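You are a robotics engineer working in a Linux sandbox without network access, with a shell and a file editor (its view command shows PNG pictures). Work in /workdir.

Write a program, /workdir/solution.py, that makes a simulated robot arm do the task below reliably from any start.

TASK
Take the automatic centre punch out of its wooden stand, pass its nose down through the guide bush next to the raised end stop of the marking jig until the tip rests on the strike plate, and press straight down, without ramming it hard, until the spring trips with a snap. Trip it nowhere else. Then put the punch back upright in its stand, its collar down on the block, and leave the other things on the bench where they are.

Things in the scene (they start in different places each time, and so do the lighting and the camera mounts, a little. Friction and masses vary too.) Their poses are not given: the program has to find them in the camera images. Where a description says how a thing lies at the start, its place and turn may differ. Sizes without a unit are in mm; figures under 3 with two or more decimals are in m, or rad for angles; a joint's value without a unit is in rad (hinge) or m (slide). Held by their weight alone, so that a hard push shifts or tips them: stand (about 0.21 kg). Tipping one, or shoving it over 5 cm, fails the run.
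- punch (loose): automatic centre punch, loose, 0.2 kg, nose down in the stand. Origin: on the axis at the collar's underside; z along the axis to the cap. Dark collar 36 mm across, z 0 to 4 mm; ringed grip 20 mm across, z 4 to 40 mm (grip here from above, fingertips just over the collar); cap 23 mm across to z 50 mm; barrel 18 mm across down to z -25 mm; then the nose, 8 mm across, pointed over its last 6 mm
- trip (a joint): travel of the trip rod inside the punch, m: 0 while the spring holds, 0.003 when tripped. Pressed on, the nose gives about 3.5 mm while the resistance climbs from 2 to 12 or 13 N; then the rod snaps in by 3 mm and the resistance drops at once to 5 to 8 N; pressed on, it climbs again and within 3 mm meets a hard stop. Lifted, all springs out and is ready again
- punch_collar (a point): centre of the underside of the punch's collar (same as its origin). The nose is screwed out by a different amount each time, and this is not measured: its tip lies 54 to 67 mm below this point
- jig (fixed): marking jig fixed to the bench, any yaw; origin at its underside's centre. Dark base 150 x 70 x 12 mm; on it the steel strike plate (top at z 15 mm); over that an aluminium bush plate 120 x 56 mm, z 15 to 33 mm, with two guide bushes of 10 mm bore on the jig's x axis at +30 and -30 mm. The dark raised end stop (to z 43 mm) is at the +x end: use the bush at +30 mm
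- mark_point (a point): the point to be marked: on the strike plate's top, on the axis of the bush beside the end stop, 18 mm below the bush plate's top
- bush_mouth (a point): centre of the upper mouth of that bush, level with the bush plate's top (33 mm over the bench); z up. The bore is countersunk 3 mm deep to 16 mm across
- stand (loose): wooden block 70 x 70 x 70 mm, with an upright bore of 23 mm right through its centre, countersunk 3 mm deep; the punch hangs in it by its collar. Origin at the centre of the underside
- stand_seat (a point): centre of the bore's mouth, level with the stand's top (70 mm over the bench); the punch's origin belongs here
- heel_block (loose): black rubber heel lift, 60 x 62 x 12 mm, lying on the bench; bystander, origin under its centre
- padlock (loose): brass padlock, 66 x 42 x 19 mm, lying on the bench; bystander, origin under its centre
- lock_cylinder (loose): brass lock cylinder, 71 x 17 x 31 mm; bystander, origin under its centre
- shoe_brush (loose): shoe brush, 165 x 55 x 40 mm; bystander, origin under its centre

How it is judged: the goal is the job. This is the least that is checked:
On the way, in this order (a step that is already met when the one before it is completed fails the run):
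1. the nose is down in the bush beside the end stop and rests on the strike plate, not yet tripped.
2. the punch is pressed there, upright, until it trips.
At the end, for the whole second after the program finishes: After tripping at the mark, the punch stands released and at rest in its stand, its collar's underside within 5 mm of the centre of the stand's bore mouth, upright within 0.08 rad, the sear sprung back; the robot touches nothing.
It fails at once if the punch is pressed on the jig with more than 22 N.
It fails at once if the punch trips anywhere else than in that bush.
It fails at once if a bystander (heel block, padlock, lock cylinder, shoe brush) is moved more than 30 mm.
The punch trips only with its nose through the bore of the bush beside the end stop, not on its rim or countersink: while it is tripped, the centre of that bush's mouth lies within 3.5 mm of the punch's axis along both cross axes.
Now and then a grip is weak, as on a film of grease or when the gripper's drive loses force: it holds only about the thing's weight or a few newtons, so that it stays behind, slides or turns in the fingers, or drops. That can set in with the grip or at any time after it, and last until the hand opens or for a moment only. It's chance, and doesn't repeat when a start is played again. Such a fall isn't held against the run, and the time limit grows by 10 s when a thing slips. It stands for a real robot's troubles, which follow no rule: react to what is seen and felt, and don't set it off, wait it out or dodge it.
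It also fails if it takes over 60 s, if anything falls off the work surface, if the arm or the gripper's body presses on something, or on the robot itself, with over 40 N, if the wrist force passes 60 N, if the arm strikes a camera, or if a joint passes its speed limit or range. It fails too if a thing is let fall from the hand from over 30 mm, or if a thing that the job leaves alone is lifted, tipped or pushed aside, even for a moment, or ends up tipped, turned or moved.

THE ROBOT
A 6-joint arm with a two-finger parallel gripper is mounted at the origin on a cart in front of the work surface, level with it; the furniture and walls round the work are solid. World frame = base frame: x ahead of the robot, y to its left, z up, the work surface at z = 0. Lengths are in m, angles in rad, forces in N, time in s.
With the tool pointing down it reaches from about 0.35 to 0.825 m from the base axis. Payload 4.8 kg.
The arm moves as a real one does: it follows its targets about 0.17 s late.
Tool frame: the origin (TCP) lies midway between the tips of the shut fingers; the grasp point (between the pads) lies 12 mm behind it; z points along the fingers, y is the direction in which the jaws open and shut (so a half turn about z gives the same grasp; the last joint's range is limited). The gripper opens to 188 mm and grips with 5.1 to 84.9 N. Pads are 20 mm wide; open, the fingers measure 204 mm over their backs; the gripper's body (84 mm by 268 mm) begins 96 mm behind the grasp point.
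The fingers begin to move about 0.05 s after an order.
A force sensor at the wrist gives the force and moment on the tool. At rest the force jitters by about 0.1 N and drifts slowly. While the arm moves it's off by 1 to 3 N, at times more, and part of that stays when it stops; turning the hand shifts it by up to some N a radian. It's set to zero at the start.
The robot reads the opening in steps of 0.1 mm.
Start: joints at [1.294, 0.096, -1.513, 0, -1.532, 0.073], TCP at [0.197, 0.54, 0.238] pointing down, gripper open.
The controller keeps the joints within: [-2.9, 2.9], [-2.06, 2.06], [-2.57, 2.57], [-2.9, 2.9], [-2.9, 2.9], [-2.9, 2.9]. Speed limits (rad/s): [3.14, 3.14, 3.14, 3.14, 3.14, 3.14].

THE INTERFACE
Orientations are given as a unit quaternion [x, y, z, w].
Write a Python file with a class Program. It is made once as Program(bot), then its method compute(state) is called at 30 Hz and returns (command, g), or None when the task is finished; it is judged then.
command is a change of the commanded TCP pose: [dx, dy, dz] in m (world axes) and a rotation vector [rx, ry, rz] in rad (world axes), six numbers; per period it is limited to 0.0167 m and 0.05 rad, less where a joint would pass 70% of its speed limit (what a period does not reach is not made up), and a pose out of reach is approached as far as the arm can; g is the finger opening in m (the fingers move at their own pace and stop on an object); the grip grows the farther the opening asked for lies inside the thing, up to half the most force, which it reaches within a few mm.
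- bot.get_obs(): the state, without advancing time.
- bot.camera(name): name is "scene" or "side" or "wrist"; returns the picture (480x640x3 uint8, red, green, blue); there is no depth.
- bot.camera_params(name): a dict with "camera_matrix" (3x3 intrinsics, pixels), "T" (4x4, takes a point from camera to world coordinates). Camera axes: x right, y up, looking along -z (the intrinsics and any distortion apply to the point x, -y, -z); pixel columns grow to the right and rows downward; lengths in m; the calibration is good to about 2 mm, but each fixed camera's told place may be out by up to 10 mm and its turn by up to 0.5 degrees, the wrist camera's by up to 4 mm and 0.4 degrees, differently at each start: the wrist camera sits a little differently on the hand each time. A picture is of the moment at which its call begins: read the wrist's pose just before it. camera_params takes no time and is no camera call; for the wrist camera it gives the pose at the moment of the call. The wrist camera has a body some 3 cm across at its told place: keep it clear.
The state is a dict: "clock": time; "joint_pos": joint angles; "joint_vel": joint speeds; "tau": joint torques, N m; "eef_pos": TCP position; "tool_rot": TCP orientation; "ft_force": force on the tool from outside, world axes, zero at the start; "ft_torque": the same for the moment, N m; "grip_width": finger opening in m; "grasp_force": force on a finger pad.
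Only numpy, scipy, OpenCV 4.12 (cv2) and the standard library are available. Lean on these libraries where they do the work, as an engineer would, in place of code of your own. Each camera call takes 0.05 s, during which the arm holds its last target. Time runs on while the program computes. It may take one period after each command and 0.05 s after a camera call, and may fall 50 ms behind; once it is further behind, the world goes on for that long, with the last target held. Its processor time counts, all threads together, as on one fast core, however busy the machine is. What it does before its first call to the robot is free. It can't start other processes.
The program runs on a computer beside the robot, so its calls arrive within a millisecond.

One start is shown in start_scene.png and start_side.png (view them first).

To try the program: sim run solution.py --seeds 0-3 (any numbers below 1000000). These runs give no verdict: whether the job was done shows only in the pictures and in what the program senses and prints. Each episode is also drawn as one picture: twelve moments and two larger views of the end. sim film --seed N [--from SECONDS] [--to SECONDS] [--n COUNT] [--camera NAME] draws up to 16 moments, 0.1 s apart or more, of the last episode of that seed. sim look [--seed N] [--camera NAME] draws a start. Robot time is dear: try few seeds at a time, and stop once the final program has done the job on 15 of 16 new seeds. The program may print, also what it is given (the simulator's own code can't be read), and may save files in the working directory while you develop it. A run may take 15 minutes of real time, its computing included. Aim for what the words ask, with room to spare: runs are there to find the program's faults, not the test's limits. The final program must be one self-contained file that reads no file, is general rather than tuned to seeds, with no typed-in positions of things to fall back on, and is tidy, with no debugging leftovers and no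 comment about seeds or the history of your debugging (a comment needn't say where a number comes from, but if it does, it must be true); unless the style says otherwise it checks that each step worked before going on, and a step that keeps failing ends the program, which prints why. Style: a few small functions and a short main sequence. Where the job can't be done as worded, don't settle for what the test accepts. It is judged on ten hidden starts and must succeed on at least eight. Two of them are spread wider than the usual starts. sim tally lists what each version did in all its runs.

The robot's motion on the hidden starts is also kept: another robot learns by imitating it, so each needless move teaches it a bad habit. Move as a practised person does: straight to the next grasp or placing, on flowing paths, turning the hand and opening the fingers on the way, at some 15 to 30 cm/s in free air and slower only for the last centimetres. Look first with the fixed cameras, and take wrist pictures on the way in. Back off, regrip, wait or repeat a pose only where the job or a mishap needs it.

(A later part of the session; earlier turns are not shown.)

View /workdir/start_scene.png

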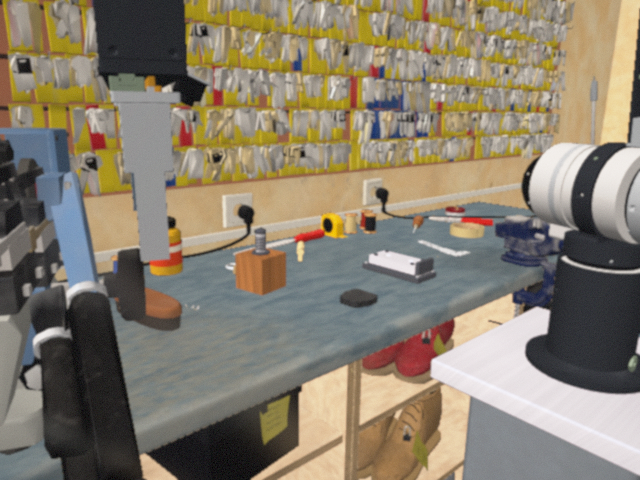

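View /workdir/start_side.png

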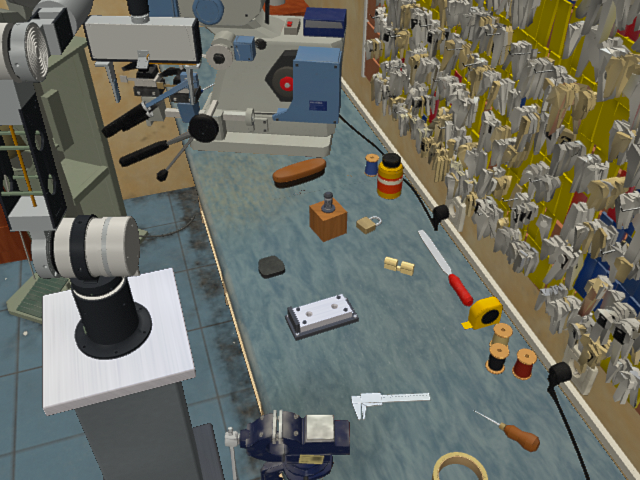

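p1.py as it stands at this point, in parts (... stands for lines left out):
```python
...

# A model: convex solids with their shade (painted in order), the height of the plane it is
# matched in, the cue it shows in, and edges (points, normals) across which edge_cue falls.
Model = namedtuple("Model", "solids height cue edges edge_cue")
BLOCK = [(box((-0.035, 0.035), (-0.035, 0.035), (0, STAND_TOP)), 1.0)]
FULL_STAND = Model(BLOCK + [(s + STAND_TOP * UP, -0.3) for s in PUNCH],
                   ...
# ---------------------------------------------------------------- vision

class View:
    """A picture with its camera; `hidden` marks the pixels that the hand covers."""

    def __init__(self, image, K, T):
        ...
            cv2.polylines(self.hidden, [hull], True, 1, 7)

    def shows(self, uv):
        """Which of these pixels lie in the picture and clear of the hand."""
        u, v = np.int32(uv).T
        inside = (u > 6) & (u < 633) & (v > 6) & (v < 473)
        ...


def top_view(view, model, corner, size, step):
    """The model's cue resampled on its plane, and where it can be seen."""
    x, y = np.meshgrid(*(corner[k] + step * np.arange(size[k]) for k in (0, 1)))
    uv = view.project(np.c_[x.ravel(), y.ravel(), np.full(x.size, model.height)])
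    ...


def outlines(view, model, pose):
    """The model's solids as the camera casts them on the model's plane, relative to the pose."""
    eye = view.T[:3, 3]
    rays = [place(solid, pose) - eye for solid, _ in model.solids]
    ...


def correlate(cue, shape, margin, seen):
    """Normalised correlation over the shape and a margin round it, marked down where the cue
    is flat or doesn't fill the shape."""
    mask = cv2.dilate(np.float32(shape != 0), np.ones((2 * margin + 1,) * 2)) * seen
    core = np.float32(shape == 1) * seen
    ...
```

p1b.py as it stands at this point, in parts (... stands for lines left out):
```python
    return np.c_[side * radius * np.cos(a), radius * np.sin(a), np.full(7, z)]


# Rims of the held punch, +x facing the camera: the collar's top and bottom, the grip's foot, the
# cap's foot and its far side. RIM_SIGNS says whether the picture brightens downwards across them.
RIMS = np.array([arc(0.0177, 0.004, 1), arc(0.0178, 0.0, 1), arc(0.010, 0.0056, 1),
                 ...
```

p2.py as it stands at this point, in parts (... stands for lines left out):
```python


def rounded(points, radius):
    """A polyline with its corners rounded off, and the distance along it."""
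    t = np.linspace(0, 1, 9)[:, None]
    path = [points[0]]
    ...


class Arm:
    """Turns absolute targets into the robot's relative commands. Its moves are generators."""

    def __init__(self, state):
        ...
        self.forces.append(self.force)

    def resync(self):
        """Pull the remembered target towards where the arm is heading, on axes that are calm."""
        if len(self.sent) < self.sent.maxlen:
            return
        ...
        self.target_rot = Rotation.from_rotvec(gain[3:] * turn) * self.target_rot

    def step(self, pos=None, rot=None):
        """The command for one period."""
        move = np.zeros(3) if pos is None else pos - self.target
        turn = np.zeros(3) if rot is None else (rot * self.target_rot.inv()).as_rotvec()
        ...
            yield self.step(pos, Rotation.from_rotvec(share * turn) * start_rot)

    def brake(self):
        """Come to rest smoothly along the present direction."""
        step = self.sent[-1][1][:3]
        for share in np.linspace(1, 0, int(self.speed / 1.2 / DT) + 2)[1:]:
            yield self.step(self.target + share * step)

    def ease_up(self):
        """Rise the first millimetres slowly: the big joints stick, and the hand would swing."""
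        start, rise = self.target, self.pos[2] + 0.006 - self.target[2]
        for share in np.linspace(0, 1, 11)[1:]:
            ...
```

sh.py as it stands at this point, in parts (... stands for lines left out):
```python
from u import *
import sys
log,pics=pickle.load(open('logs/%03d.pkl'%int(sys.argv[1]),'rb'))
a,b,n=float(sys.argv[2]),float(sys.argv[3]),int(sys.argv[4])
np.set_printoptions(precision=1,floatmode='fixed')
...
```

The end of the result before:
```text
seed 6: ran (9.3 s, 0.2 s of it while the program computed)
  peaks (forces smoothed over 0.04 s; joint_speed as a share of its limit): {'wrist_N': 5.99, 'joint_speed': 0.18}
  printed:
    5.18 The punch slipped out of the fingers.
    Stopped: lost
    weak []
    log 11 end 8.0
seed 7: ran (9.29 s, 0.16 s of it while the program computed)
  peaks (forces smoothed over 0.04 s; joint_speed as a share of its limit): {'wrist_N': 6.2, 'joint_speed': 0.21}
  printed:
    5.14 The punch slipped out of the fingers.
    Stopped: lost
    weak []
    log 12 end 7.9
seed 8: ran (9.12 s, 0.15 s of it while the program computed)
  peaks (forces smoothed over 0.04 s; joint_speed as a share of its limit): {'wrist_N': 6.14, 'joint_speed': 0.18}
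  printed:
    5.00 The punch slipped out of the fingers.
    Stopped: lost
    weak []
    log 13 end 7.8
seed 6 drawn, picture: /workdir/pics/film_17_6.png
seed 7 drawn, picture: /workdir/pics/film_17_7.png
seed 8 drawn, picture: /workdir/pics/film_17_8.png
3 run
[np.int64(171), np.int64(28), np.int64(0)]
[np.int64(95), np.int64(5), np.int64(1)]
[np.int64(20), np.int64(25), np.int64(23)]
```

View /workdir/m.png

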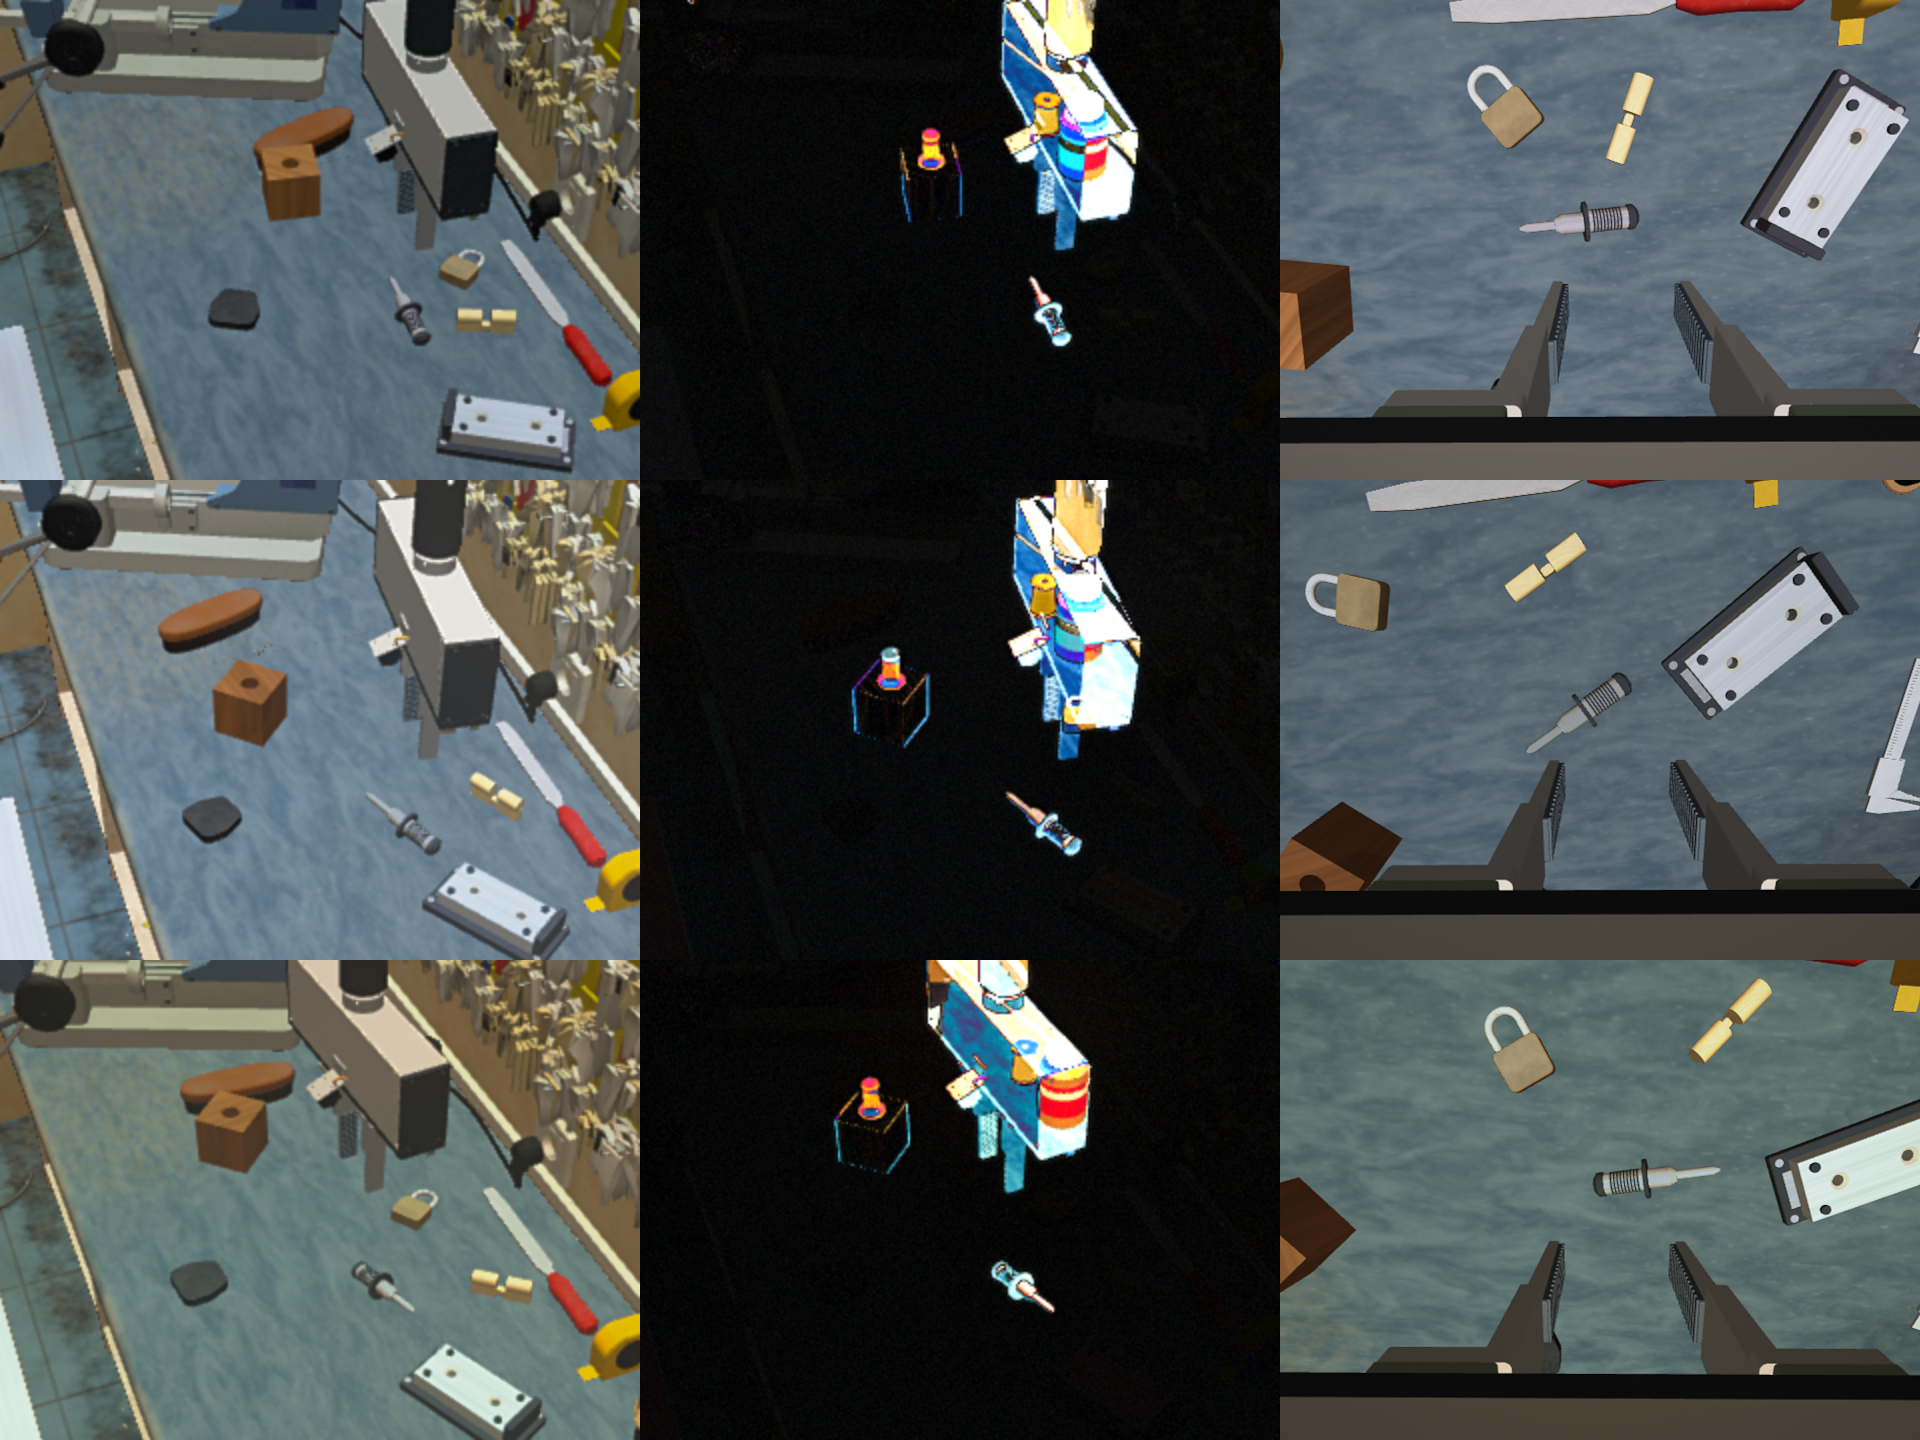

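```bash
cd /workdir; cat > solution.py <<'E'
"""Take the centre punch from its stand, trip it in the jig's bush and put it back.

The side camera finds the stand and the jig. Wrist pictures taken on the way refine them and show
how the punch sits in the fingers. The wrist force tells contact and the snap.
"""
from collections import deque, namedtuple

import cv2
import numpy as np
from scipy.optimize import least_squares
from scipy.spatial.transform import Rotation

cv2.setNumThreads(1)

DT = 1 / 30
UP = np.array([0.0, 0.0, 1.0])
BENCH = np.array([[0.28, -0.42], [0.78, 0.48]])  # corners of the area that is searched
STAND_TOP = 0.070
STRIKE_TOP = 0.015
BUSH_MOUTH = np.array([0.030, 0.0, 0.033])       # in the jig's frame
NOSE_MIN, NOSE_MAX = 0.054, 0.067                # the tip below the collar
CAP = 0.043                                      # where the pads bear on the cap, over the collar
GRIP_HEIGHT = 0.0075                             # the fingertips over the collar's underside
CARRY_HEIGHT = 0.170                             # of the collar: the nose clears the stand
OPEN, SHUT = 0.056, 0.012                        # finger openings
STAND, JIG = 0, 1


# ------------------------------------------------------------------ shapes

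def box(x, y, z):
    return np.array([[a, b, c] for a in x for b in y for c in z], float)


def circle(radius, z, centre=(0, 0), n=12):
    a = np.arange(n) * 2 * np.pi / n
    return np.c_[centre[0] + radius * np.cos(a), centre[1] + radius * np.sin(a), np.full(n, z)]


def cylinder(radius, z0, z1):
    return np.vstack([circle(radius, z0), circle(radius, z1)])


def arc(radius, z):
    a = np.linspace(-0.7, 0.7, 7)
    return np.c_[radius * np.cos(a), radius * np.sin(a), np.full(7, z)]


def place(points, pose):
    """Points of a thing that stands on the bench at pose (x, y, yaw), in the world."""
    c, s = np.cos(pose[2]), np.sin(pose[2])
    return points @ np.array([[c, s, 0], [-s, c, 0], [0, 0, 1]]) + [pose[0], pose[1], 0]


def in_hand(points, holds):
    """Points of the punch in the tool frame. A hold is the cap's x, y, z and the punch's pitch."""
    x, y, z, pitch = np.moveaxis(np.asarray(holds)[..., None], -2, 0)
    c, s = np.cos(pitch), np.sin(pitch)
    px, py, pz = (points - CAP * UP).T
    return np.stack([x + c * px - s * pz, y + py, z - s * px - c * pz], -1)


def leaning(points, stances):
    """Points of a nearly upright punch. A stance is its shift x, y, z and its lean along x and y
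    about the tip."""
    shift, lean = stances[..., None, :3], stances[..., None, 3:]
    drop = (lean * points[:, :2]).sum(-1, keepdims=True)
    return points + shift + np.concatenate([lean * (points[:, 2:] + NOSE_MIN), -drop], -1)


def laid_down(points):
    """Points of the punch as it lies on its collar and its cap, the cap towards +x."""
    return Rotation.from_euler("y", 99, degrees=True).apply(points) + 0.018 * UP


def hand_solids(width):
    """The gripper's body and fingers in the tool frame."""
    return [box((-0.042, 0.042), (-0.134, 0.134), (-0.110, -0.108))] + [
        box((-x, x), (side * width / 2, side * (width / 2 + y)), z) for side in (1, -1)
        for x, y, z in ((0.012, 0.012, (-0.05, 0)), (0.016, 0.030, (-0.11, -0.05)))]


# ------------------------------------------------------------------ models

def orange(rgb):
    return np.clip(rgb[..., 0] - rgb[..., 2], 0, None)


def wood(rgb):
    hue, saturation, _ = cv2.split(cv2.cvtColor(rgb, cv2.COLOR_RGB2HSV))
    return 100 * np.clip(2.5 - abs(hue - 23) / 7, 0, 1) * np.clip(5 * saturation - 1, 0, 1)


def white(rgb):
    return np.minimum(np.minimum(rgb[..., 0], rgb[..., 1]), rgb[..., 2])


def dark(rgb):
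    grey = cv2.cvtColor(rgb, cv2.COLOR_RGB2GRAY)
    return np.clip(400 * (1 - grey / np.median(grey)), -50, 100)


def changed(difference):
    return np.clip(8 * (difference.max(2) - 6), 0, 100)


# A model is convex solids with their shades (painted in order), the height of the plane it is
# matched in, and the cue it shows in. Its edges are points with normals, along which edge_cue falls.
Model = namedtuple("Model", "solids height cue edges edge_cue", defaults=(None, None))

PUNCH = [cylinder(0.018, 0, 0.004), cylinder(0.010, 0.004, 0.040), cylinder(0.0115, 0.040, 0.050),
         cylinder(0.009, -0.025, 0), cylinder(0.004, -0.056, -0.025)]
BLOCK = box((-0.035, 0.035), (-0.035, 0.035), (0, STAND_TOP))
BLOCK_SIDE = box((0.035,), np.linspace(-0.028, 0.028, 9), (STAND_TOP,))
SCREWS = [(x, y) for x in (-0.048, 0.048) for y in (-0.020, 0.020)]  # on the bush plate

EMPTY_STAND = Model(
    [(BLOCK, 1.0)], STAND_TOP, wood,
    np.vstack([np.hstack([place(p, (0, 0, k * np.pi / 2)) for p in (BLOCK_SIDE, [[1, 0, 0]] * 9)])
               for k in range(4)]), orange)
FULL_STAND = EMPTY_STAND._replace(
    solids=[(BLOCK, 1.0)] + [(solid + STAND_TOP * UP, -0.3) for solid in PUNCH[:3]])
JIG_MODEL = Model(
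    [(box((-0.075, 0.075), (-0.035, 0.035), (0, 0.012)), -0.35),
     (box((-0.068, 0.060), (-0.018, 0.018), (0.015,)), 0.5),
     (box((-0.060, 0.060), (-0.028, 0.028), (0.015, 0.033)), 0.1),
     (box((0.060, 0.070), (-0.028, 0.028), (0.012, 0.033)), -0.4),
     (box((-0.060, 0.060), (-0.028, 0.028), (0.033,)), 1.0),
     (box((0.060, 0.070), (-0.028, 0.028), (0.033, 0.043)), -0.4)]
    + [(circle(0.007, 0.033, (x, 0)), 0.5) for x in (-0.03, 0.03)]
    + [(circle(0.0046, 0.034, c), -0.3) for c in SCREWS], 0.033, white,
    np.vstack([np.hstack([circle(0.0046, 0.034, c), -circle(1, 0)]) for c in SCREWS]), white)
LYING_CHANGE = Model([(laid_down(solid), 1.0) for solid in PUNCH], 0.015, changed)
LYING_PUNCH = Model([(laid_down(PUNCH[k]), shade) for k, shade in
                     ((4, -0.4), (3, -0.4), (1, 0.2), (0, 1.0), (2, 1.0))], 0.015, dark)

# Rims of the upright punch, +x facing the wrist camera: the collar's top and bottom, the grip's
# foot, the cap's foot and its far side. The signs say whether the picture brightens downwards there.
RIMS = np.vstack([arc(0.0177, 0.004), arc(0.0178, 0.0), arc(0.010, 0.0056),
                  arc(0.0112, 0.040), arc(-0.0112, 0.0448)])
RIM_SIGNS = np.array([1, -1, -1, -1, 0])


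# ------------------------------------------------------------------ vision

class View:
    """A picture with its camera; `hidden` marks the pixels that the hand covers."""

    def __init__(self, image, K, T):
        self.image, self.K, self.T = image, K, T
        self.hidden = np.zeros((480, 640), np.uint8)

    def project(self, points):
        return project(points, self.K, self.T)

    def hide(self, solid):
        hull = cv2.convexHull(np.int32(self.project(solid)))
        cv2.fillConvexPoly(self.hidden, hull, 1)
        cv2.polylines(self.hidden, [hull], True, 1, 7)

    def shows(self, uv):
        """Which of these pixels lie in the picture and clear of the hand."""
        u, v = np.int32(uv).T
        inside = (u > 6) & (u < 633) & (v > 6) & (v < 473)
        return inside & (self.hidden[np.clip(v, 0, 479), np.clip(u, 0, 639)] == 0)

    def sample(self, grid):
        return np.float32(cv2.remap(self.image, np.float32(grid), None, cv2.INTER_LINEAR))


def project(points, K, T):
    q = (points - T[:3, 3]) @ T[:3, :3]
    return q[..., :2] / q[..., 2:] * [-K[0, 0], K[1, 1]] + K[:2, 2]


def top_view(view, model, corner, size, step):
    """The model's cue resampled on its plane, and where it can be seen."""
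    x, y = np.meshgrid(*(corner[k] + step * np.arange(size[k]) for k in (0, 1)))
    uv = view.project(np.c_[x.ravel(), y.ravel(), np.full(x.size, model.height)])
    seen = view.shows(uv).reshape(x.shape)
    return model.cue(view.sample(uv.reshape(*x.shape, 2))) * seen, seen


def outlines(view, model, pose):
    """The model's solids as the camera casts them on the model's plane, relative to the pose."""
    eye = view.T[:3, 3]
    rays = [place(solid, pose) - eye for solid, _ in model.solids]
    return [eye[:2] + r[:, :2] * (model.height - eye[2]) / r[:, 2:] - pose[:2] for r in rays]


def correlate(cue, shape, margin, seen):
    """Normalised correlation over the shape and a margin round it, marked down where the cue
    is flat or doesn't fill the shape."""
    mask = cv2.dilate(np.float32(shape != 0), np.ones((2 * margin + 1,) * 2)) * seen
    core = np.float32(shape == 1) * seen
    if core.sum() < 0.25 * (shape == 1).sum():
        return np.zeros((1, 1), np.float32)
    shape = (shape - shape[mask > 0].mean()) * mask
    mask /= mask.sum()
    mean, square, product, fill = (cv2.matchTemplate(a, b, cv2.TM_CCORR) for a, b in (
        (cue, mask), (cue * cue, mask), (cue, shape * mask), (cue, core / core.sum())))
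    spread = np.sqrt((square - mean * mean + 100) * (shape * shape * mask).sum()) + 1e-6
    return product / spread * np.clip(fill / 95, 0, 1) ** 2


def match(view, model, centre, reach, yaws, step, margin=0.0121):
    """The best pose of the model within `reach` of `centre`, and its score (at most 1)."""
    drawings = [outlines(view, model, np.r_[centre, yaw]) for yaw in yaws]
    points = np.vstack(sum(drawings, []))
    low, size = points.min(0) - margin, np.int32((np.ptp(points, axis=0) + 2 * margin) / step) + 1
    cells = np.int32(np.broadcast_to(reach, 2) / step)
    cue, seen = top_view(view, model, centre + low - cells * step, size + 2 * cells, step)
    seen = seen[cells[1]:, cells[0]:][:size[1], :size[0]]
    found = []
    for yaw, drawing in zip(yaws, drawings):
        shape = np.zeros(size[::-1], np.float32)
        for flat, (_, shade) in zip(drawing, model.solids):
            hull = cv2.convexHull(np.int32((flat - low) / step * 16))
            cv2.fillConvexPoly(shape, hull, shade, shift=4)
        _, score, _, at = cv2.minMaxLoc(correlate(cue, shape, int(margin / step), seen))
        found.append((np.r_[centre + (at - cells) * step, yaw], score))
    return max(found, key=lambda f: f[1])


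def search_bench(view, model, turn):
    """Find a thing anywhere on the bench, first at yaws up to `turn`, then either way round."""
    yaws = np.arange(0, turn, np.radians(18))
    pose, _ = match(view, model, BENCH.mean(0), np.ptp(BENCH, axis=0) / 2, yaws, 0.004)
    yaws = pose[2] + np.radians([-10, -5, 0, 5, 10])
    return match(view, model, pose[:2], 0.02, np.r_[yaws, yaws + np.pi], 0.002)


def find_edges(view, cue, points, normals):
    """Where the cue first falls sharply along each normal: found or not, pixel, normal."""
    uv = view.project(points)
    along = view.project(points + 1e-4 * np.cross(UP, normals)) - uv
    across = along[:, ::-1] * [-1, 1] / np.linalg.norm(along, axis=1, keepdims=True)
    s = np.arange(-5, 5.01, 0.5)
    grid = uv[:, None] + s[:, None] * across[:, None]
    profile = cue(view.sample(grid))
    fall = np.clip(profile[:, :-2] - profile[:, 2:], 0, None)
    inner = fall[:, 1:-1]
    peaks = (inner >= np.maximum(fall[:, :-2], fall[:, 2:])) & \
        (inner > np.maximum(8, 0.45 * fall.max(1, keepdims=True)))
    weights = fall * (abs(np.arange(fall.shape[1]) - 1 - peaks.argmax(1)[:, None]) <= 2)
    shift = weights @ s[1:-1] / (weights.sum(1) + 1e-9)
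    found = peaks.any(1) & view.shows(grid[:, 0]) & view.shows(grid[:, -1])
    return found, uv + shift[:, None] * across, across


def fit_rims(view, rims_at, start, steps, counts, stiffness=0.0):
    """Grid search for the parameters whose rims_at() best explains a wrist picture, and their
    score (at most 1). `stiffness` favours the start."""
    grey = np.log(np.float32(cv2.cvtColor(view.image, cv2.COLOR_RGB2GRAY)) + 10)
    slope = np.tanh(cv2.Sobel(cv2.GaussianBlur(grey, (0, 0), 0.7), -1, 0, 1))
    best, steps, counts = start, np.array(steps), np.array(counts)
    for _ in range(3):
        axes = [b + step * np.arange(-n, n + 1) for b, step, n in zip(best, steps, counts)]
        tries = np.stack(np.meshgrid(*axes), -1).reshape(-1, len(start))
        rims = cv2.remap(slope, np.float32(view.project(rims_at(tries))), None, cv2.INTER_LINEAR)
        rims = rims.reshape(len(tries), len(RIM_SIGNS), -1).mean(2)
        scores = np.where(RIM_SIGNS, rims * RIM_SIGNS, abs(rims)).mean(1)
        pick = (scores - np.minimum((abs(tries - start) * stiffness).sum(1), 0.08)).argmax()
        best, steps, counts = tries[pick], steps / 2.5, np.minimum(counts, 2)
    return best, scores[pick]


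def rigid(offset, rotation):
    T = np.eye(4)
    T[:3, :3], T[:3, 3] = rotation.as_matrix(), offset
    return T


def robust_fit(residuals, start):
    return least_squares(residuals, start, loss="cauchy", x_scale=0.003, max_nfev=8).x


def misfit(sight, pose, mount):
    """Distances between the edges seen and those expected, in units of their scatter."""
    told, K, points, uv, across = sight
    T = told @ rigid(mount[:3], Rotation.from_rotvec(mount[3:]))
    return ((project(place(points, pose), K, T) - uv) * across).sum(1) / 0.6


class Survey:
    """Poses of the stand and the jig. The pictures of the first approach also give the error of
    the wrist camera's mount."""

    MOUNT_SPREAD = np.repeat([0.002, 0.005], 3)

    def __init__(self, poses):
        self.poses = poses
        self.seen_at = [-np.inf] * len(poses)
        self.tracked = [False] * len(poses)
        self.mount = np.zeros(6)
        self.sights = []
        self.calibrating = True

    def correction(self):
        return rigid(self.mount[:3], Rotation.from_rotvec(self.mount[3:]))

    def in_view(self, view, model, thing):
        return view.shows(view.project(place(model.edges[:, :3], self.poses[thing]))).mean() > 0.55

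    def measure(self, view, model, thing, time):
        """Refine a thing's pose with a wrist view, if that shows it well."""
        if not self.in_view(view, model, thing):
            return
        pose = self.poses[thing]
        reach, turns, step = (0.008, [0], 0.0015) if self.tracked[thing] else (0.04, [-7, 0, 7], 0.002)
        pose, score = match(view, model, pose[:2], reach, pose[2] + np.radians(turns), step)
        points, normals = model.edges[:, :3], place(model.edges[:, 3:], (0, 0, pose[2]))
        found, uv, across = find_edges(view, model.edge_cue, place(points, pose), normals)
        self.tracked[thing] = score > 0.4 and found.mean() > 0.48
        if not self.tracked[thing]:
            return
        told = view.T @ np.linalg.inv(self.correction())
        sight = (told, view.K, points[found], uv[found], across[found])
        if self.calibrating:
            self.sights.append(sight)
            x = robust_fit(lambda x: np.concatenate(
                [x[3:] / self.MOUNT_SPREAD] + [misfit(s, x[:3], x[3:]) for s in self.sights]),
                np.r_[pose, self.mount])
            pose, self.mount = x[:3], x[3:]
        self.poses[thing] = robust_fit(lambda x: misfit(sight, x, self.mount), pose)
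        self.seen_at[thing] = time


# ------------------------------------------------------------------ motion

def bearing(point):
    return np.arctan2(point[1], point[0])


def apart(a, b):
    """Distance over the bench."""
    return np.linalg.norm(a[:2] - b[:2])


def pointing_down(yaw):
    return Rotation.from_euler("xz", [np.pi, yaw])


def rounded(points, radius=0.045):
    """A polyline with its corners rounded off, and the distance along it."""
    t = np.linspace(0, 1, 9)[:, None]
    path = [points[0]]
    for a, b, c in zip(points, points[1:], points[2:]):
        a, c = (b + (p - b) * min(0.5, radius / (np.linalg.norm(p - b) + 1e-9)) for p in (a, c))
        path.extend((1 - t) ** 2 * a + 2 * t * (1 - t) * b + t * t * c)
    path = np.array(path + [points[-1]])
    return path, np.r_[0, np.cumsum(np.linalg.norm(np.diff(path, axis=0), axis=1))]


class Arm:
    """Turns absolute targets into the robot's relative commands. Its moves are generators."""

    def __init__(self, state):
        self.sent = deque(maxlen=16)
        self.forces = deque(maxlen=15)
        self.sense(state)
        self.target, self.target_rot, self.opening = self.pos, self.rot, self.width
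        self.speed = 0.0

    def sense(self, state):
        self.time, self.pos = state["clock"], np.array(state["eef_pos"])
        self.rot = Rotation.from_quat(state["tool_rot"])
        self.width, self.squeeze = state["grip_width"], state["grasp_force"]
        self.push = state["ft_force"][2]
        self.forces.append(self.push)

    def to_world(self, points):
        return points @ self.rot.as_matrix().T + self.pos

    def resync(self):
        """Pull the remembered target towards where the arm is heading, on axes that are calm."""
        if len(self.sent) < self.sent.maxlen:
            return
        times, steps = map(np.array, zip(*self.sent))
        late = np.clip(self.time - times - 0.085, 0, None) / 0.031  # a delay and two lags
        pending = ((1 + late) * np.exp(-late)) @ steps
        busy = abs(steps[-9:]).sum(0) + 0.1 * np.linalg.norm(steps[-9:, :3].sum(0))
        gain = 0.2 / (1 + (busy / np.repeat([0.008, 0.02], 3)) ** 2)
        turn = (self.rot * self.target_rot.inv()).as_rotvec() + pending[3:]
        self.target = self.target + gain[:3] * (self.pos + pending[:3] - self.target)
        self.target_rot = Rotation.from_rotvec(gain[3:] * turn) * self.target_rot

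    def step(self, pos=None, rot=None):
        """The command for one period."""
        move = np.zeros(3) if pos is None else pos - self.target
        turn = np.zeros(3) if rot is None else (rot * self.target_rot.inv()).as_rotvec()
        move *= min(1, 0.016 / (np.linalg.norm(move) + 1e-9))
        turn *= min(1, 0.048 / (np.linalg.norm(turn) + 1e-9))
        self.target = self.target + move
        self.target_rot = Rotation.from_rotvec(turn) * self.target_rot
        self.speed = np.linalg.norm(move) / DT
        self.sent.append((self.time, np.r_[move, turn]))
        return np.r_[move, turn], self.opening

    def travel(self, route, rot, speed=0.3, end_speed=0.0, turning=(0.0, 0.85)):
        """Flow along the waypoints of route() and turn to rot() over the part `turning` of the
        way. Both may be refined meanwhile."""
        start, start_rot, points = self.target, self.target_rot, np.array(route())
        turn = (rot() * start_rot.inv()).as_rotvec()
        length = rounded([start, *points])[1][-1] + 1e-4
        speed = min(speed, 0.8 * length * np.ptp(turning) / (np.linalg.norm(turn) + 1e-9))
        done, v = 0.0, min(self.speed, speed)
        while done < 1:
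            points += 0.35 * (route() - points)
            turn += 0.2 * ((rot() * start_rot.inv()).as_rotvec() - turn)
            path, along = rounded([start, *points])
            length = along[-1] + 1e-4
            v = min(speed, v + min(0.8, 0.25 + 5 * v) * DT,
                    np.sqrt(end_speed ** 2 + 0.6 * (1 - done) * length))
            done = min(1.0, done + v * DT / length)
            share = np.interp(done, turning, (0, 1))
            self.resync()
            yield self.step(np.array([np.interp(done * length, along, p) for p in path.T]),
                            Rotation.from_rotvec(share ** 2 * (3 - 2 * share) * turn) * start_rot)

    def go(self, points, rot=None, **how):
        """Travel along fixed waypoints."""
        rot = self.target_rot if rot is None else rot
        return self.travel(lambda: points, lambda: rot, **how)

    def descend(self, goal, speed):
        """Go straight down towards a goal until something is met. Returns the unloaded force."""
        settled, rest = self.time + 0.2, np.median(self.forces)
        while self.target[2] > goal[2]:
            rest = np.median(self.forces)
            if self.time > settled and min(self.forces[-1], self.forces[-2]) > rest + 1.4:
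                yield self.step(np.r_[self.target[:2], self.pos[2] - 0.0003])
                break
            self.resync()
            yield self.step(np.r_[goal[:2], self.target[2] - speed * DT])
        return rest

    def ease_up(self):
        """Rise the first millimetres slowly: the big joints stick, and the hand would swing."""
        start, rise = self.target, self.pos[2] + 0.006 - self.target[2]
        for share in np.linspace(0, 1, 11)[1:]:
            yield self.step(start + UP * rise * (1 - (1 - share) ** 2))

    def halt(self):
        """Come to rest smoothly along the present direction."""
        step = self.sent[-1][1][:3]
        for share in np.linspace(1, 0, int(self.speed / 1.5 / DT) + 2)[1:]:
            yield self.step(self.target + share * step)
        yield from self.wait(0.25)

    def wait(self, seconds, until=lambda: False):
        end = self.time + seconds
        while self.time < end and not until():
            yield self.step()


# ------------------------------------------------------------------ the job

class Failure(Exception):
    """A step can't be done, and the program ends."""


class Lost(Exception):
    """The punch isn't in the fingers."""


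class Program:
    def __init__(self, bot):
        self.bot = bot
        self.arm = self.job = self.survey = self.first_view = None
        self.hold = None   # how the punch sits in the fingers, while it does
        self.looked_at = 0.0
        self.marked = False

    def compute(self, state):
        if self.job is None:
            self.arm, self.job = Arm(state), self.main()
        self.arm.sense(state)
        try:
            if self.hold is not None and self.arm.width < 0.0185:
                self.hold = None
                return self.job.throw(Lost)
            return next(self.job, None)
        except Failure as why:
            print("Stopped:", why)
            return None

    def main(self):
        self.find_things()
        take = self.take_from_stand
        for _ in range(7):
            try:
                yield from take()
                if not self.marked and self.held_well():
                    yield from self.mark()
                yield from self.put_back()
                if self.marked:
                    yield from self.withdraw()
                    return
                take = self.take_from_stand
            except Lost:
                print("The punch isn't in the fingers; fetching it.")
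                take = self.fetch
        raise Failure("the punch keeps slipping")

    # -------------------------------------------------------------- where things are

    def seat(self, z):
        return np.r_[self.survey.poses[STAND][:2], z]

    def bush(self, z):
        return np.r_[place(BUSH_MOUTH, self.survey.poses[JIG])[:2], z]

    def collar(self):
        return self.arm.to_world(in_hand(np.zeros((1, 3)), self.hold)[0])

    def upright(self, spot):
        """The hand's orientation that holds the punch upright over a spot."""
        pitch = self.hold[3] if abs(self.hold[3]) > 0.03 else 0
        return pointing_down(bearing(spot)) * Rotation.from_euler("y", -pitch)

    def hand_at(self, spot):
        """Where the hand must be for the collar to be at a spot."""
        return spot - self.upright(spot).apply(in_hand(np.zeros((1, 3)), self.hold)[0])

    def held_well(self):
        """Whether the grip is firm, and still on the grip of the punch."""
        x, _, z, pitch = self.hold
        return self.arm.squeeze > 25 and abs(x) < 0.008 and z + CAP < 0.02 and abs(pitch) < 0.15

    # -------------------------------------------------------------- seeing

    def view(self, name, shoot=True):
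        """A camera's view now; without `shoot` only its geometry."""
        params = self.bot.camera_params(name)
        view = View(self.bot.camera(name) if shoot else None,
                    np.array(params["camera_matrix"]), np.array(params["T"]))
        if name == "wrist":
            view.T = view.T @ self.survey.correction()
            held = [] if self.hold is None else [in_hand(solid, self.hold) for solid in PUNCH]
            for solid in hand_solids(self.arm.width) + held:
                view.hide(self.arm.to_world(solid))
        return view

    def fit_hold(self, view, start, steps, counts):
        return fit_rims(view, lambda holds: self.arm.to_world(in_hand(RIMS, holds)),
                        np.array(start), steps, counts, stiffness=[3, 0, 5, 0.5])

    def look(self):
        """Take a wrist picture; a held punch is measured anew in it."""
        self.arm.sense(self.bot.get_obs())
        self.looked_at = self.arm.time
        view = self.view("wrist")
        if self.hold is not None:
            hold, score = self.fit_hold(view, self.hold, (0.0007, 0, 0.002, 0.02), (3, 0, 2, 2))
            if score < 0.62:
                middle = (0, self.hold[1], -0.022, 0)
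                wide = self.fit_hold(view, middle, (0.001, 0, 0.003, 0.04), (10, 0, 7, 12))
                hold, score = wide if wide[1] > score + 0.05 else (hold, score)
            if score > 0.5:
                self.hold = hold
        return view

    def glance(self, model, thing):
        """On the way: a picture if one is due, sooner if the thing ahead is in view."""
        since = self.arm.time - self.looked_at
        if since > 0.3 and (self.hold is not None and since > 0.6 or
                            self.survey.in_view(self.view("wrist", shoot=False), model, thing)):
            self.survey.measure(self.look(), model, thing, self.arm.time)

    def find_things(self):
        self.first_view = self.view("side")
        stand, stand_score = search_bench(self.first_view, FULL_STAND, np.pi / 2)
        jig, jig_score = search_bench(self.first_view, JIG_MODEL, np.pi)
        if stand_score < 0.35 or jig_score < 0.5:
            raise Failure("the stand or the jig isn't to be seen on the bench")
        self.survey = Survey([stand, jig])

    def find_standing(self, view, collar, steps, counts):
        """Where to grip the punch if it stands about here, below the hand; else None."""
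        facing = (*collar[:2], bearing(self.arm.rot.apply([1, 0, 0])))
        stance, score = fit_rims(view, lambda s: place(leaning(RIMS, s), facing) + collar[2] * UP,
                                 np.zeros(5), steps, counts)
        middle = place(leaning(0.03 * UP[None], stance)[0], facing)
        return np.r_[middle[:2], collar[2] + stance[2] + GRIP_HEIGHT] if score > 0.5 else None

    def find_in_stand(self):
        view = self.look()
        self.survey.measure(view, FULL_STAND, STAND, self.arm.time)
        return self.find_standing(view, self.seat(STAND_TOP), (0.001, 0.001, 0, 0, 0), (4, 4, 0, 0, 0))

    def find_in_bush(self):
        collar = self.bush(STRIKE_TOP + (NOSE_MIN + NOSE_MAX) / 2)
        return self.find_standing(self.look(), collar, (0.002, 0.002, 0.003, 0.012, 0.025),
                                  (1, 1, 2, 12, 6))

    def find_lying(self):
        """The pose of the punch on the bench, from what has changed in the side camera; or None."""
        view = self.view("side")
        view.image = cv2.absdiff(view.image, self.first_view.image)
        pose, score = search_bench(view, LYING_CHANGE, 2 * np.pi)
        return pose if score > 0.25 else None

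    # -------------------------------------------------------------- the steps

    def take_from_stand(self):
        """Grip the punch in its stand, the fingertips just over the collar."""
        arm, began = self.arm, self.arm.time
        heights = [STAND_TOP + GRIP_HEIGHT]
        if apart(arm.pos, self.seat(0)) > 0.012:
            heights.insert(0, 0.19)
        arm.opening = OPEN
        for command in arm.travel(lambda: [self.seat(z) for z in heights],
                                  lambda: pointing_down(bearing(self.seat(0)))):
            yield command
            self.glance(FULL_STAND, STAND)
        if len(heights) > 1 and self.survey.seen_at[STAND] < began:
            raise Failure("the wrist camera doesn't find the stand")
        self.survey.calibrating = False
        yield from self.grip(STAND_TOP)

    def grip(self, collar_height, side=None):
        """Close on the standing punch and see how it sits. In the stand it's known to be upright;
        elsewhere `side`, its sideways place in the last grip, is taken as known instead."""
        arm = self.arm
        yield from arm.wait(0.05)
        arm.opening = SHUT
        yield from arm.wait(0.6, until=lambda: arm.squeeze > 30)
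        if not 0.0185 < arm.width < 0.026:
            raise Lost
        start = (0, 0, arm.pos[2] - collar_height - CAP, 0)
        counts = (10, 6, 0, 0) if side is None else (16, 4, 1, 8)
        self.hold, _ = self.fit_hold(self.look(), start, (0.0006, 0.0008, 0.002, 0.025), counts)

    def release(self):
        """Open the fingers, taking the hand's load off the punch."""
        arm = self.arm
        self.hold, arm.opening = None, OPEN
        yield arm.step(np.r_[arm.target[:2], arm.pos[2] + 0.0015])
        yield from arm.wait(0.5, until=lambda: arm.width > 0.04)

    def carry(self, spot, height, model, thing, end_speed):
        """Lift the punch clear, carry it over a spot and lower its collar to a height. Returns
        False if the grip gives way while the punch is still over the place that it came from."""
        arm, began = self.arm, self.arm.time
        origin, firm = self.collar(), self.held_well()
        far = apart(origin, spot(0)) > 0.012
        if far:
            yield from arm.ease_up()

        def route():
            top = max(CARRY_HEIGHT, origin[2] + 0.006)
            over = [self.hand_at(np.r_[origin[:2], top]), self.hand_at(spot(top))] if far else []
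            return over + [self.hand_at(spot(height))]

        start = arm.target
        for command in arm.travel(route, lambda: self.upright(spot(0)), end_speed=end_speed,
                                  turning=(0.2, 0.8)):
            yield command
            self.glance(model, thing)
            if far and firm and apart(arm.target, start) < 0.004 and not self.held_well():
                yield from arm.halt()
                self.look()
                if not self.held_well():
                    return False
                return (yield from self.carry(spot, height, model, thing, end_speed))
        if far and thing == JIG and self.survey.seen_at[JIG] < began:
            raise Failure("the wrist camera doesn't find the jig")
        return True

    def insert(self):
        """Pass the nose through the bush until the tip rests on the strike plate. Returns the
        unloaded force."""
        arm = self.arm
        for _ in range(3):
            rest = yield from arm.descend(self.hand_at(self.bush(STRIKE_TOP + NOSE_MIN - 0.03)), 0.023)
            yield from arm.wait(0.15)
            self.look()
            collar = self.collar()
            if collar[2] < STRIKE_TOP + NOSE_MAX + 0.003 and apart(collar, self.bush(0)) < 0.005:
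                return rest
            yield from arm.ease_up()
            yield from arm.go([self.hand_at(self.bush(BUSH_MOUTH[2] + NOSE_MAX + 0.02))])
            self.survey.measure(self.look(), JIG_MODEL, JIG, arm.time)
            yield from self.carry(self.bush, BUSH_MOUTH[2] + NOSE_MAX + 0.003, JIG_MODEL, JIG, 0.025)
        raise Failure("the nose doesn't go down the bush")

    def press(self, rest):
        """Press straight down until the spring snaps; returns whether it did. A slip drops the
        force too, so after one the press goes on, at most to the stop behind the snap."""
        arm, peak, dropped = self.arm, 0.0, False
        lowest, seated = arm.target[2] - 0.05, self.hold[2]
        while arm.target[2] > lowest:
            load = arm.push - rest
            peak = max(peak, load)
            if peak > 10.5 and load < peak - 3:
                firm = arm.squeeze > 25
                self.look()
                if firm and self.hold[2] > seated - 0.002:
                    return True
                peak, dropped, seated = 0.0, True, self.hold[2]
            if load > 16:
                return dropped
            yield arm.step(arm.target - UP * DT * (0.006 if load < 12.5 else 0.004))
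        return False

    def mark(self):
        """Carry the punch to the bush and trip it there, unless the grip fails on the way."""
        arm = self.arm
        if not (yield from self.carry(self.bush, BUSH_MOUTH[2] + NOSE_MAX + 0.003, JIG_MODEL, JIG, 0.025)):
            return
        for _ in range(3):
            rest = yield from self.insert()
            seated = self.hold[2]
            self.marked = yield from self.press(rest)
            if self.marked:
                if arm.squeeze < 25 or abs(self.hold[2] - seated) > 0.002:
                    yield from self.regrip_in_bush()
                return
            yield from arm.go([arm.pos + 0.012 * UP])
            yield from arm.wait(0.5)
        raise Failure("the punch doesn't trip")

    def regrip_in_bush(self):
        """Stand the punch in the bush and take it afresh."""
        side, collar = self.hold[1], self.collar()
        yield from self.release()
        yield from self.arm.go([collar + GRIP_HEIGHT * UP * 1.6])
        yield from self.grip(collar[2], side)

    def put_back(self):
        """Carry the punch to its stand, set its collar down and let go."""
        for _ in range(3):
            if (yield from self.carry(self.seat, STAND_TOP + 0.005, EMPTY_STAND, STAND, 0.015)):
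                break
            yield from self.insert()
            yield from self.regrip_in_bush()
        else:
            raise Failure("the punch keeps slipping over the bush")
        yield from self.arm.descend(self.hand_at(self.seat(STAND_TOP - 0.008)), 0.015)
        if self.collar()[2] > STAND_TOP + 0.012:
            raise Failure("the punch doesn't go down into its stand")
        yield from self.release()

    def withdraw(self):
        """Rise clear of the punch and see that it stands in its place."""
        arm = self.arm
        yield from arm.go([np.r_[arm.target[:2], 0.15]])
        yield from arm.wait(0.1)
        if self.find_in_stand() is None:
            raise Lost
        print("Done: the punch tripped at the mark and is back in its stand.")

    # -------------------------------------------------------------- after a drop

    def fetch(self):
        """Find the lost punch in the stand, in the bush or on the bench, and take it."""
        arm = self.arm
        self.hold, arm.opening = None, OPEN
        yield from arm.halt()
        for spot, find in ((self.seat, self.find_in_stand), (self.bush, self.find_in_bush)):
            if apart(arm.pos, spot(0)) < 0.05:
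                yield from self.hover(spot(0.165), bearing(spot(0)))
                grasp = find()
                if grasp is not None and spot == self.seat:
                    return (yield from self.take_from_stand())
                if grasp is not None:
                    yield from arm.go([grasp + 0.05 * UP, grasp + 0.003 * UP])
                    return (yield from self.grip(grasp[2] - GRIP_HEIGHT, 0))
        yield from arm.wait(0.4)
        for shift in ((0, 0.2, 0), (0, -0.4, 0), None):
            pose = self.find_lying()
            if pose is not None:
                return (yield from self.take_from_bench(pose))
            if shift is not None:  # the hand may be in the camera's way
                aside = np.clip((arm.target + shift)[:2], (0.4, -0.25), (0.6, 0.3))
                yield from self.hover(np.r_[aside, 0.22], bearing(aside))
        yield from self.hover(self.seat(0.165), bearing(self.seat(0)))
        if self.find_in_stand() is None:
            raise Failure("the dropped punch isn't to be found")
        yield from self.take_from_stand()

    def hover(self, spot, yaw):
        """Go to a spot over the bench, rising first if the hand is low."""
        arm = self.arm
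        rise = [np.r_[arm.target[:2], spot[2]]] if arm.target[2] < 0.14 else []
        yield from arm.go(rise + [spot], pointing_down(yaw), turning=(0.3 * len(rise), 1.0))
        yield from arm.wait(0.2)

    def take_from_bench(self, pose):
        """Pinch the lying punch lightly by its cap and lift it, so that it swings nose down."""
        arm, cap = self.arm, laid_down(CAP * UP)

        def along(pose):
            turn = pose[2] - bearing(pose)
            return bearing(pose) + (turn + np.pi / 2) % np.pi - np.pi / 2

        yield from self.hover(np.r_[place(cap, pose)[:2], 0.15], along(pose))
        view, yaws = self.look(), pose[2] + np.radians(np.arange(-20, 21, 5))
        pose, _ = match(view, LYING_PUNCH, pose[:2], 0.04, yaws, 0.0015, margin=0.005)
        yaws = pose[2] + np.radians([-3, -1.5, 0, 1.5, 3])
        pose, score = match(view, LYING_PUNCH, pose[:2], 0.004, yaws, 0.0007, margin=0.005)
        if score < 0.2:
            raise Lost
        grasp = np.r_[place(cap, pose)[:2], 0.0035]
        turn = (pose[2] - bearing(arm.rot.apply([1, 0, 0])) + np.pi / 2) % np.pi - np.pi / 2
        arm.opening = 0.038
        yield from arm.go([grasp + 0.08 * UP, grasp + 0.04 * UP],
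                          Rotation.from_rotvec(turn * UP) * arm.target_rot, end_speed=0.035)
        yield from arm.descend(grasp + 0.001 * UP, 0.035)
        yield from arm.wait(0.2)
        if arm.pos[2] > 0.009:
            raise Failure("something beside the dropped punch is in the fingers' way")
        yield from self.pinch()
        to_nose = place(np.array([-1.0, 0, 0]), (0, 0, pose[2]))
        yield from arm.go([grasp + 0.01 * to_nose + 0.06 * UP, grasp + 0.06 * to_nose + 0.12 * UP,
                           grasp + 0.08 * to_nose + 0.19 * UP], speed=0.15)
        yield from arm.wait(0.5)
        self.look()
        arm.opening = SHUT
        yield from arm.wait(0.4, until=lambda: arm.squeeze > 30)
        self.hold, score = self.fit_hold(self.look(), (0, 0, -0.009, 0), (0.001, 0.002, 0.003, 0.04),
                                         (6, 1, 3, 18))
        print('hang', self.hold, score)

    def pinch(self):
        """Close on the cap with the least force."""
        arm = self.arm
        arm.opening = 0.025
        yield from arm.wait(0.3, until=lambda: arm.width < 0.026)
        while arm.squeeze < 3.5:
            arm.opening -= 0.00012
            if arm.opening < 0.017:
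                raise Lost
            yield arm.step()
E
cat > t4.py <<'E'
from u import *
from solution import *
import time
out=[]
for k in (11,12,13):
  log,pics=pickle.load(open('logs/%03d.pkl'%k,'rb'))
  sd=[p for p in pics if p[0]=='side'];w=[p for p in pics if p[0]=='wrist']
  v=View(cv2.absdiff(sd[-1][3],sd[0][3]),sd[0][2]['camera_matrix'],sd[0][2]['T']);t=time.time()
  pose,s=search_bench(v,LYING_CHANGE,2*np.pi);print(pose,s,time.time()-t)
  cv2.circle(v.image,tuple(np.int32(v.project(place(np.array([-.005,0,.015]),pose)))),45,(0,0,0),-1);print(' none',search_bench(v,LYING_CHANGE,2*np.pi))
  for p in w[-2:]:
    view=View(p[3],p[2]['camera_matrix'],p[2]['T'])
    q,s1=match(view,LYING_PUNCH,pose[:2],.04,pose[2]+np.radians(np.arange(-20,21,5)),.0015,margin=.005)
    q,s2=match(view,LYING_PUNCH,q[:2],.004,q[2]+np.radians([-3,-1.5,0,1.5,3]),.0007,margin=.005);print('  ',q,s1,s2)
    o=p[3][:,:,::-1].copy()
    for so,_ in LYING_PUNCH.solids: cv2.polylines(o,[cv2.convexHull(np.int32(view.project(place(so,q))+.5))],True,(0,255,0))
    out.append(cv2.resize(o[130:340,200:480],None,fx=2.2,fy=2.2))
cv2.imwrite('m.png',np.vstack([np.hstack(out[::2]),np.hstack(out[1::2])]))
# end-stop margins in wrist views
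for k in range(3,11):
  log,pics=pickle.load(open('logs/%03d.pkl'%k,'rb'));p=pics[0]
  v=View(p[3],p[2]['camera_matrix'],p[2]['T']);j,s=search_bench(v,JIG_MODEL,np.pi);r=[s-match(v,JIG_MODEL,j[:2],.02,j[2]+np.pi+np.radians([-5,0,5]),.002)[1]]
  for p in pics[1:]:
    if not 4.3<p[1]['clock']<7.5: continue
    v=View(p[3],p[2]['camera_matrix'],p[2]['T']);Rr=Rotation.from_quat(p[1]['tool_rot'])
    for so in hand_solids(.02)+[in_hand(s,[0,0,-.038,0]) for s in PUNCH]: v.hide(Rr.apply(so)+p[1]['eef_pos'])
    if Survey([j]).in_view(v,JIG_MODEL,0): r.append(match(v,JIG_MODEL,j[:2],.04,j[2]+np.radians([-7,0,7]),.002)[1]-match(v,JIG_MODEL,j[:2],.04,j[2]+np.pi+np.radians([-7,0,7]),.002)[1])
  print(k,np.round(r,2))
E
python3 t4.py
```

View /workdir/m.png

```text
[0.608  0.01   4.7124] 0.8712589740753174 0.1881415843963623
 none (array([0.576 , 0.354 , 1.2566]), 0.6109384894371033)
   [ 0.5938 -0.0042  4.7386] 0.18701492249965668 0.218965083360672
   [ 0.5929 -0.0146  4.5728] 0.1375027894973755 0.1344747543334961
[0.482  0.282  1.2566] 0.550792932510376 0.1933307647705078
 none (array([0.74  , 0.11  , 0.9425]), 0.4689502716064453)
   [0.4395 0.2395 0.8552] 0.0 -0.0
   [0.4395 0.2395 0.8552] 0.0 -0.0
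[ 0.572  -0.048   1.7977] 0.8572824001312256 0.18627667427062988
 none (array([0.522 , 0.364 , 1.3439]), 0.5617128610610962)
   [ 0.569  -0.0352  1.7977] 0.24217921495437622 0.237815722823143
   [ 0.5697 -0.0352  1.8239] 0.2256546914577484 0.3394008278846741
3 [0.09 0.04 0.05 0.04 0.02 0.04]
4 [ 0.11 -0.05  0.08  0.07  0.03  0.02  0.01]
5 [0.03 0.   0.04 0.04 0.02]
6 [0.07 0.04 0.05 0.05]
7 [0.08 0.07 0.03 0.03 0.01 0.01]
8 [ 0.04  0.04  0.03  0.03  0.01  0.02 -0.  ]
9 [ 0.1  -0.07  0.04  0.06  0.02  0.04  0.02]
10 [0.05 0.06 0.06 0.04 0.03 0.04]
/workdir/solution.py:100: RuntimeWarning: divide by zero encountered in divide
  return np.clip(400 * (1 - grey / np.median(grey)), -50, 100)
/workdir/solution.py:100: RuntimeWarning: invalid value encountered in divide
  return np.clip(400 * (1 - grey / np.median(grey)), -50, 100)
```

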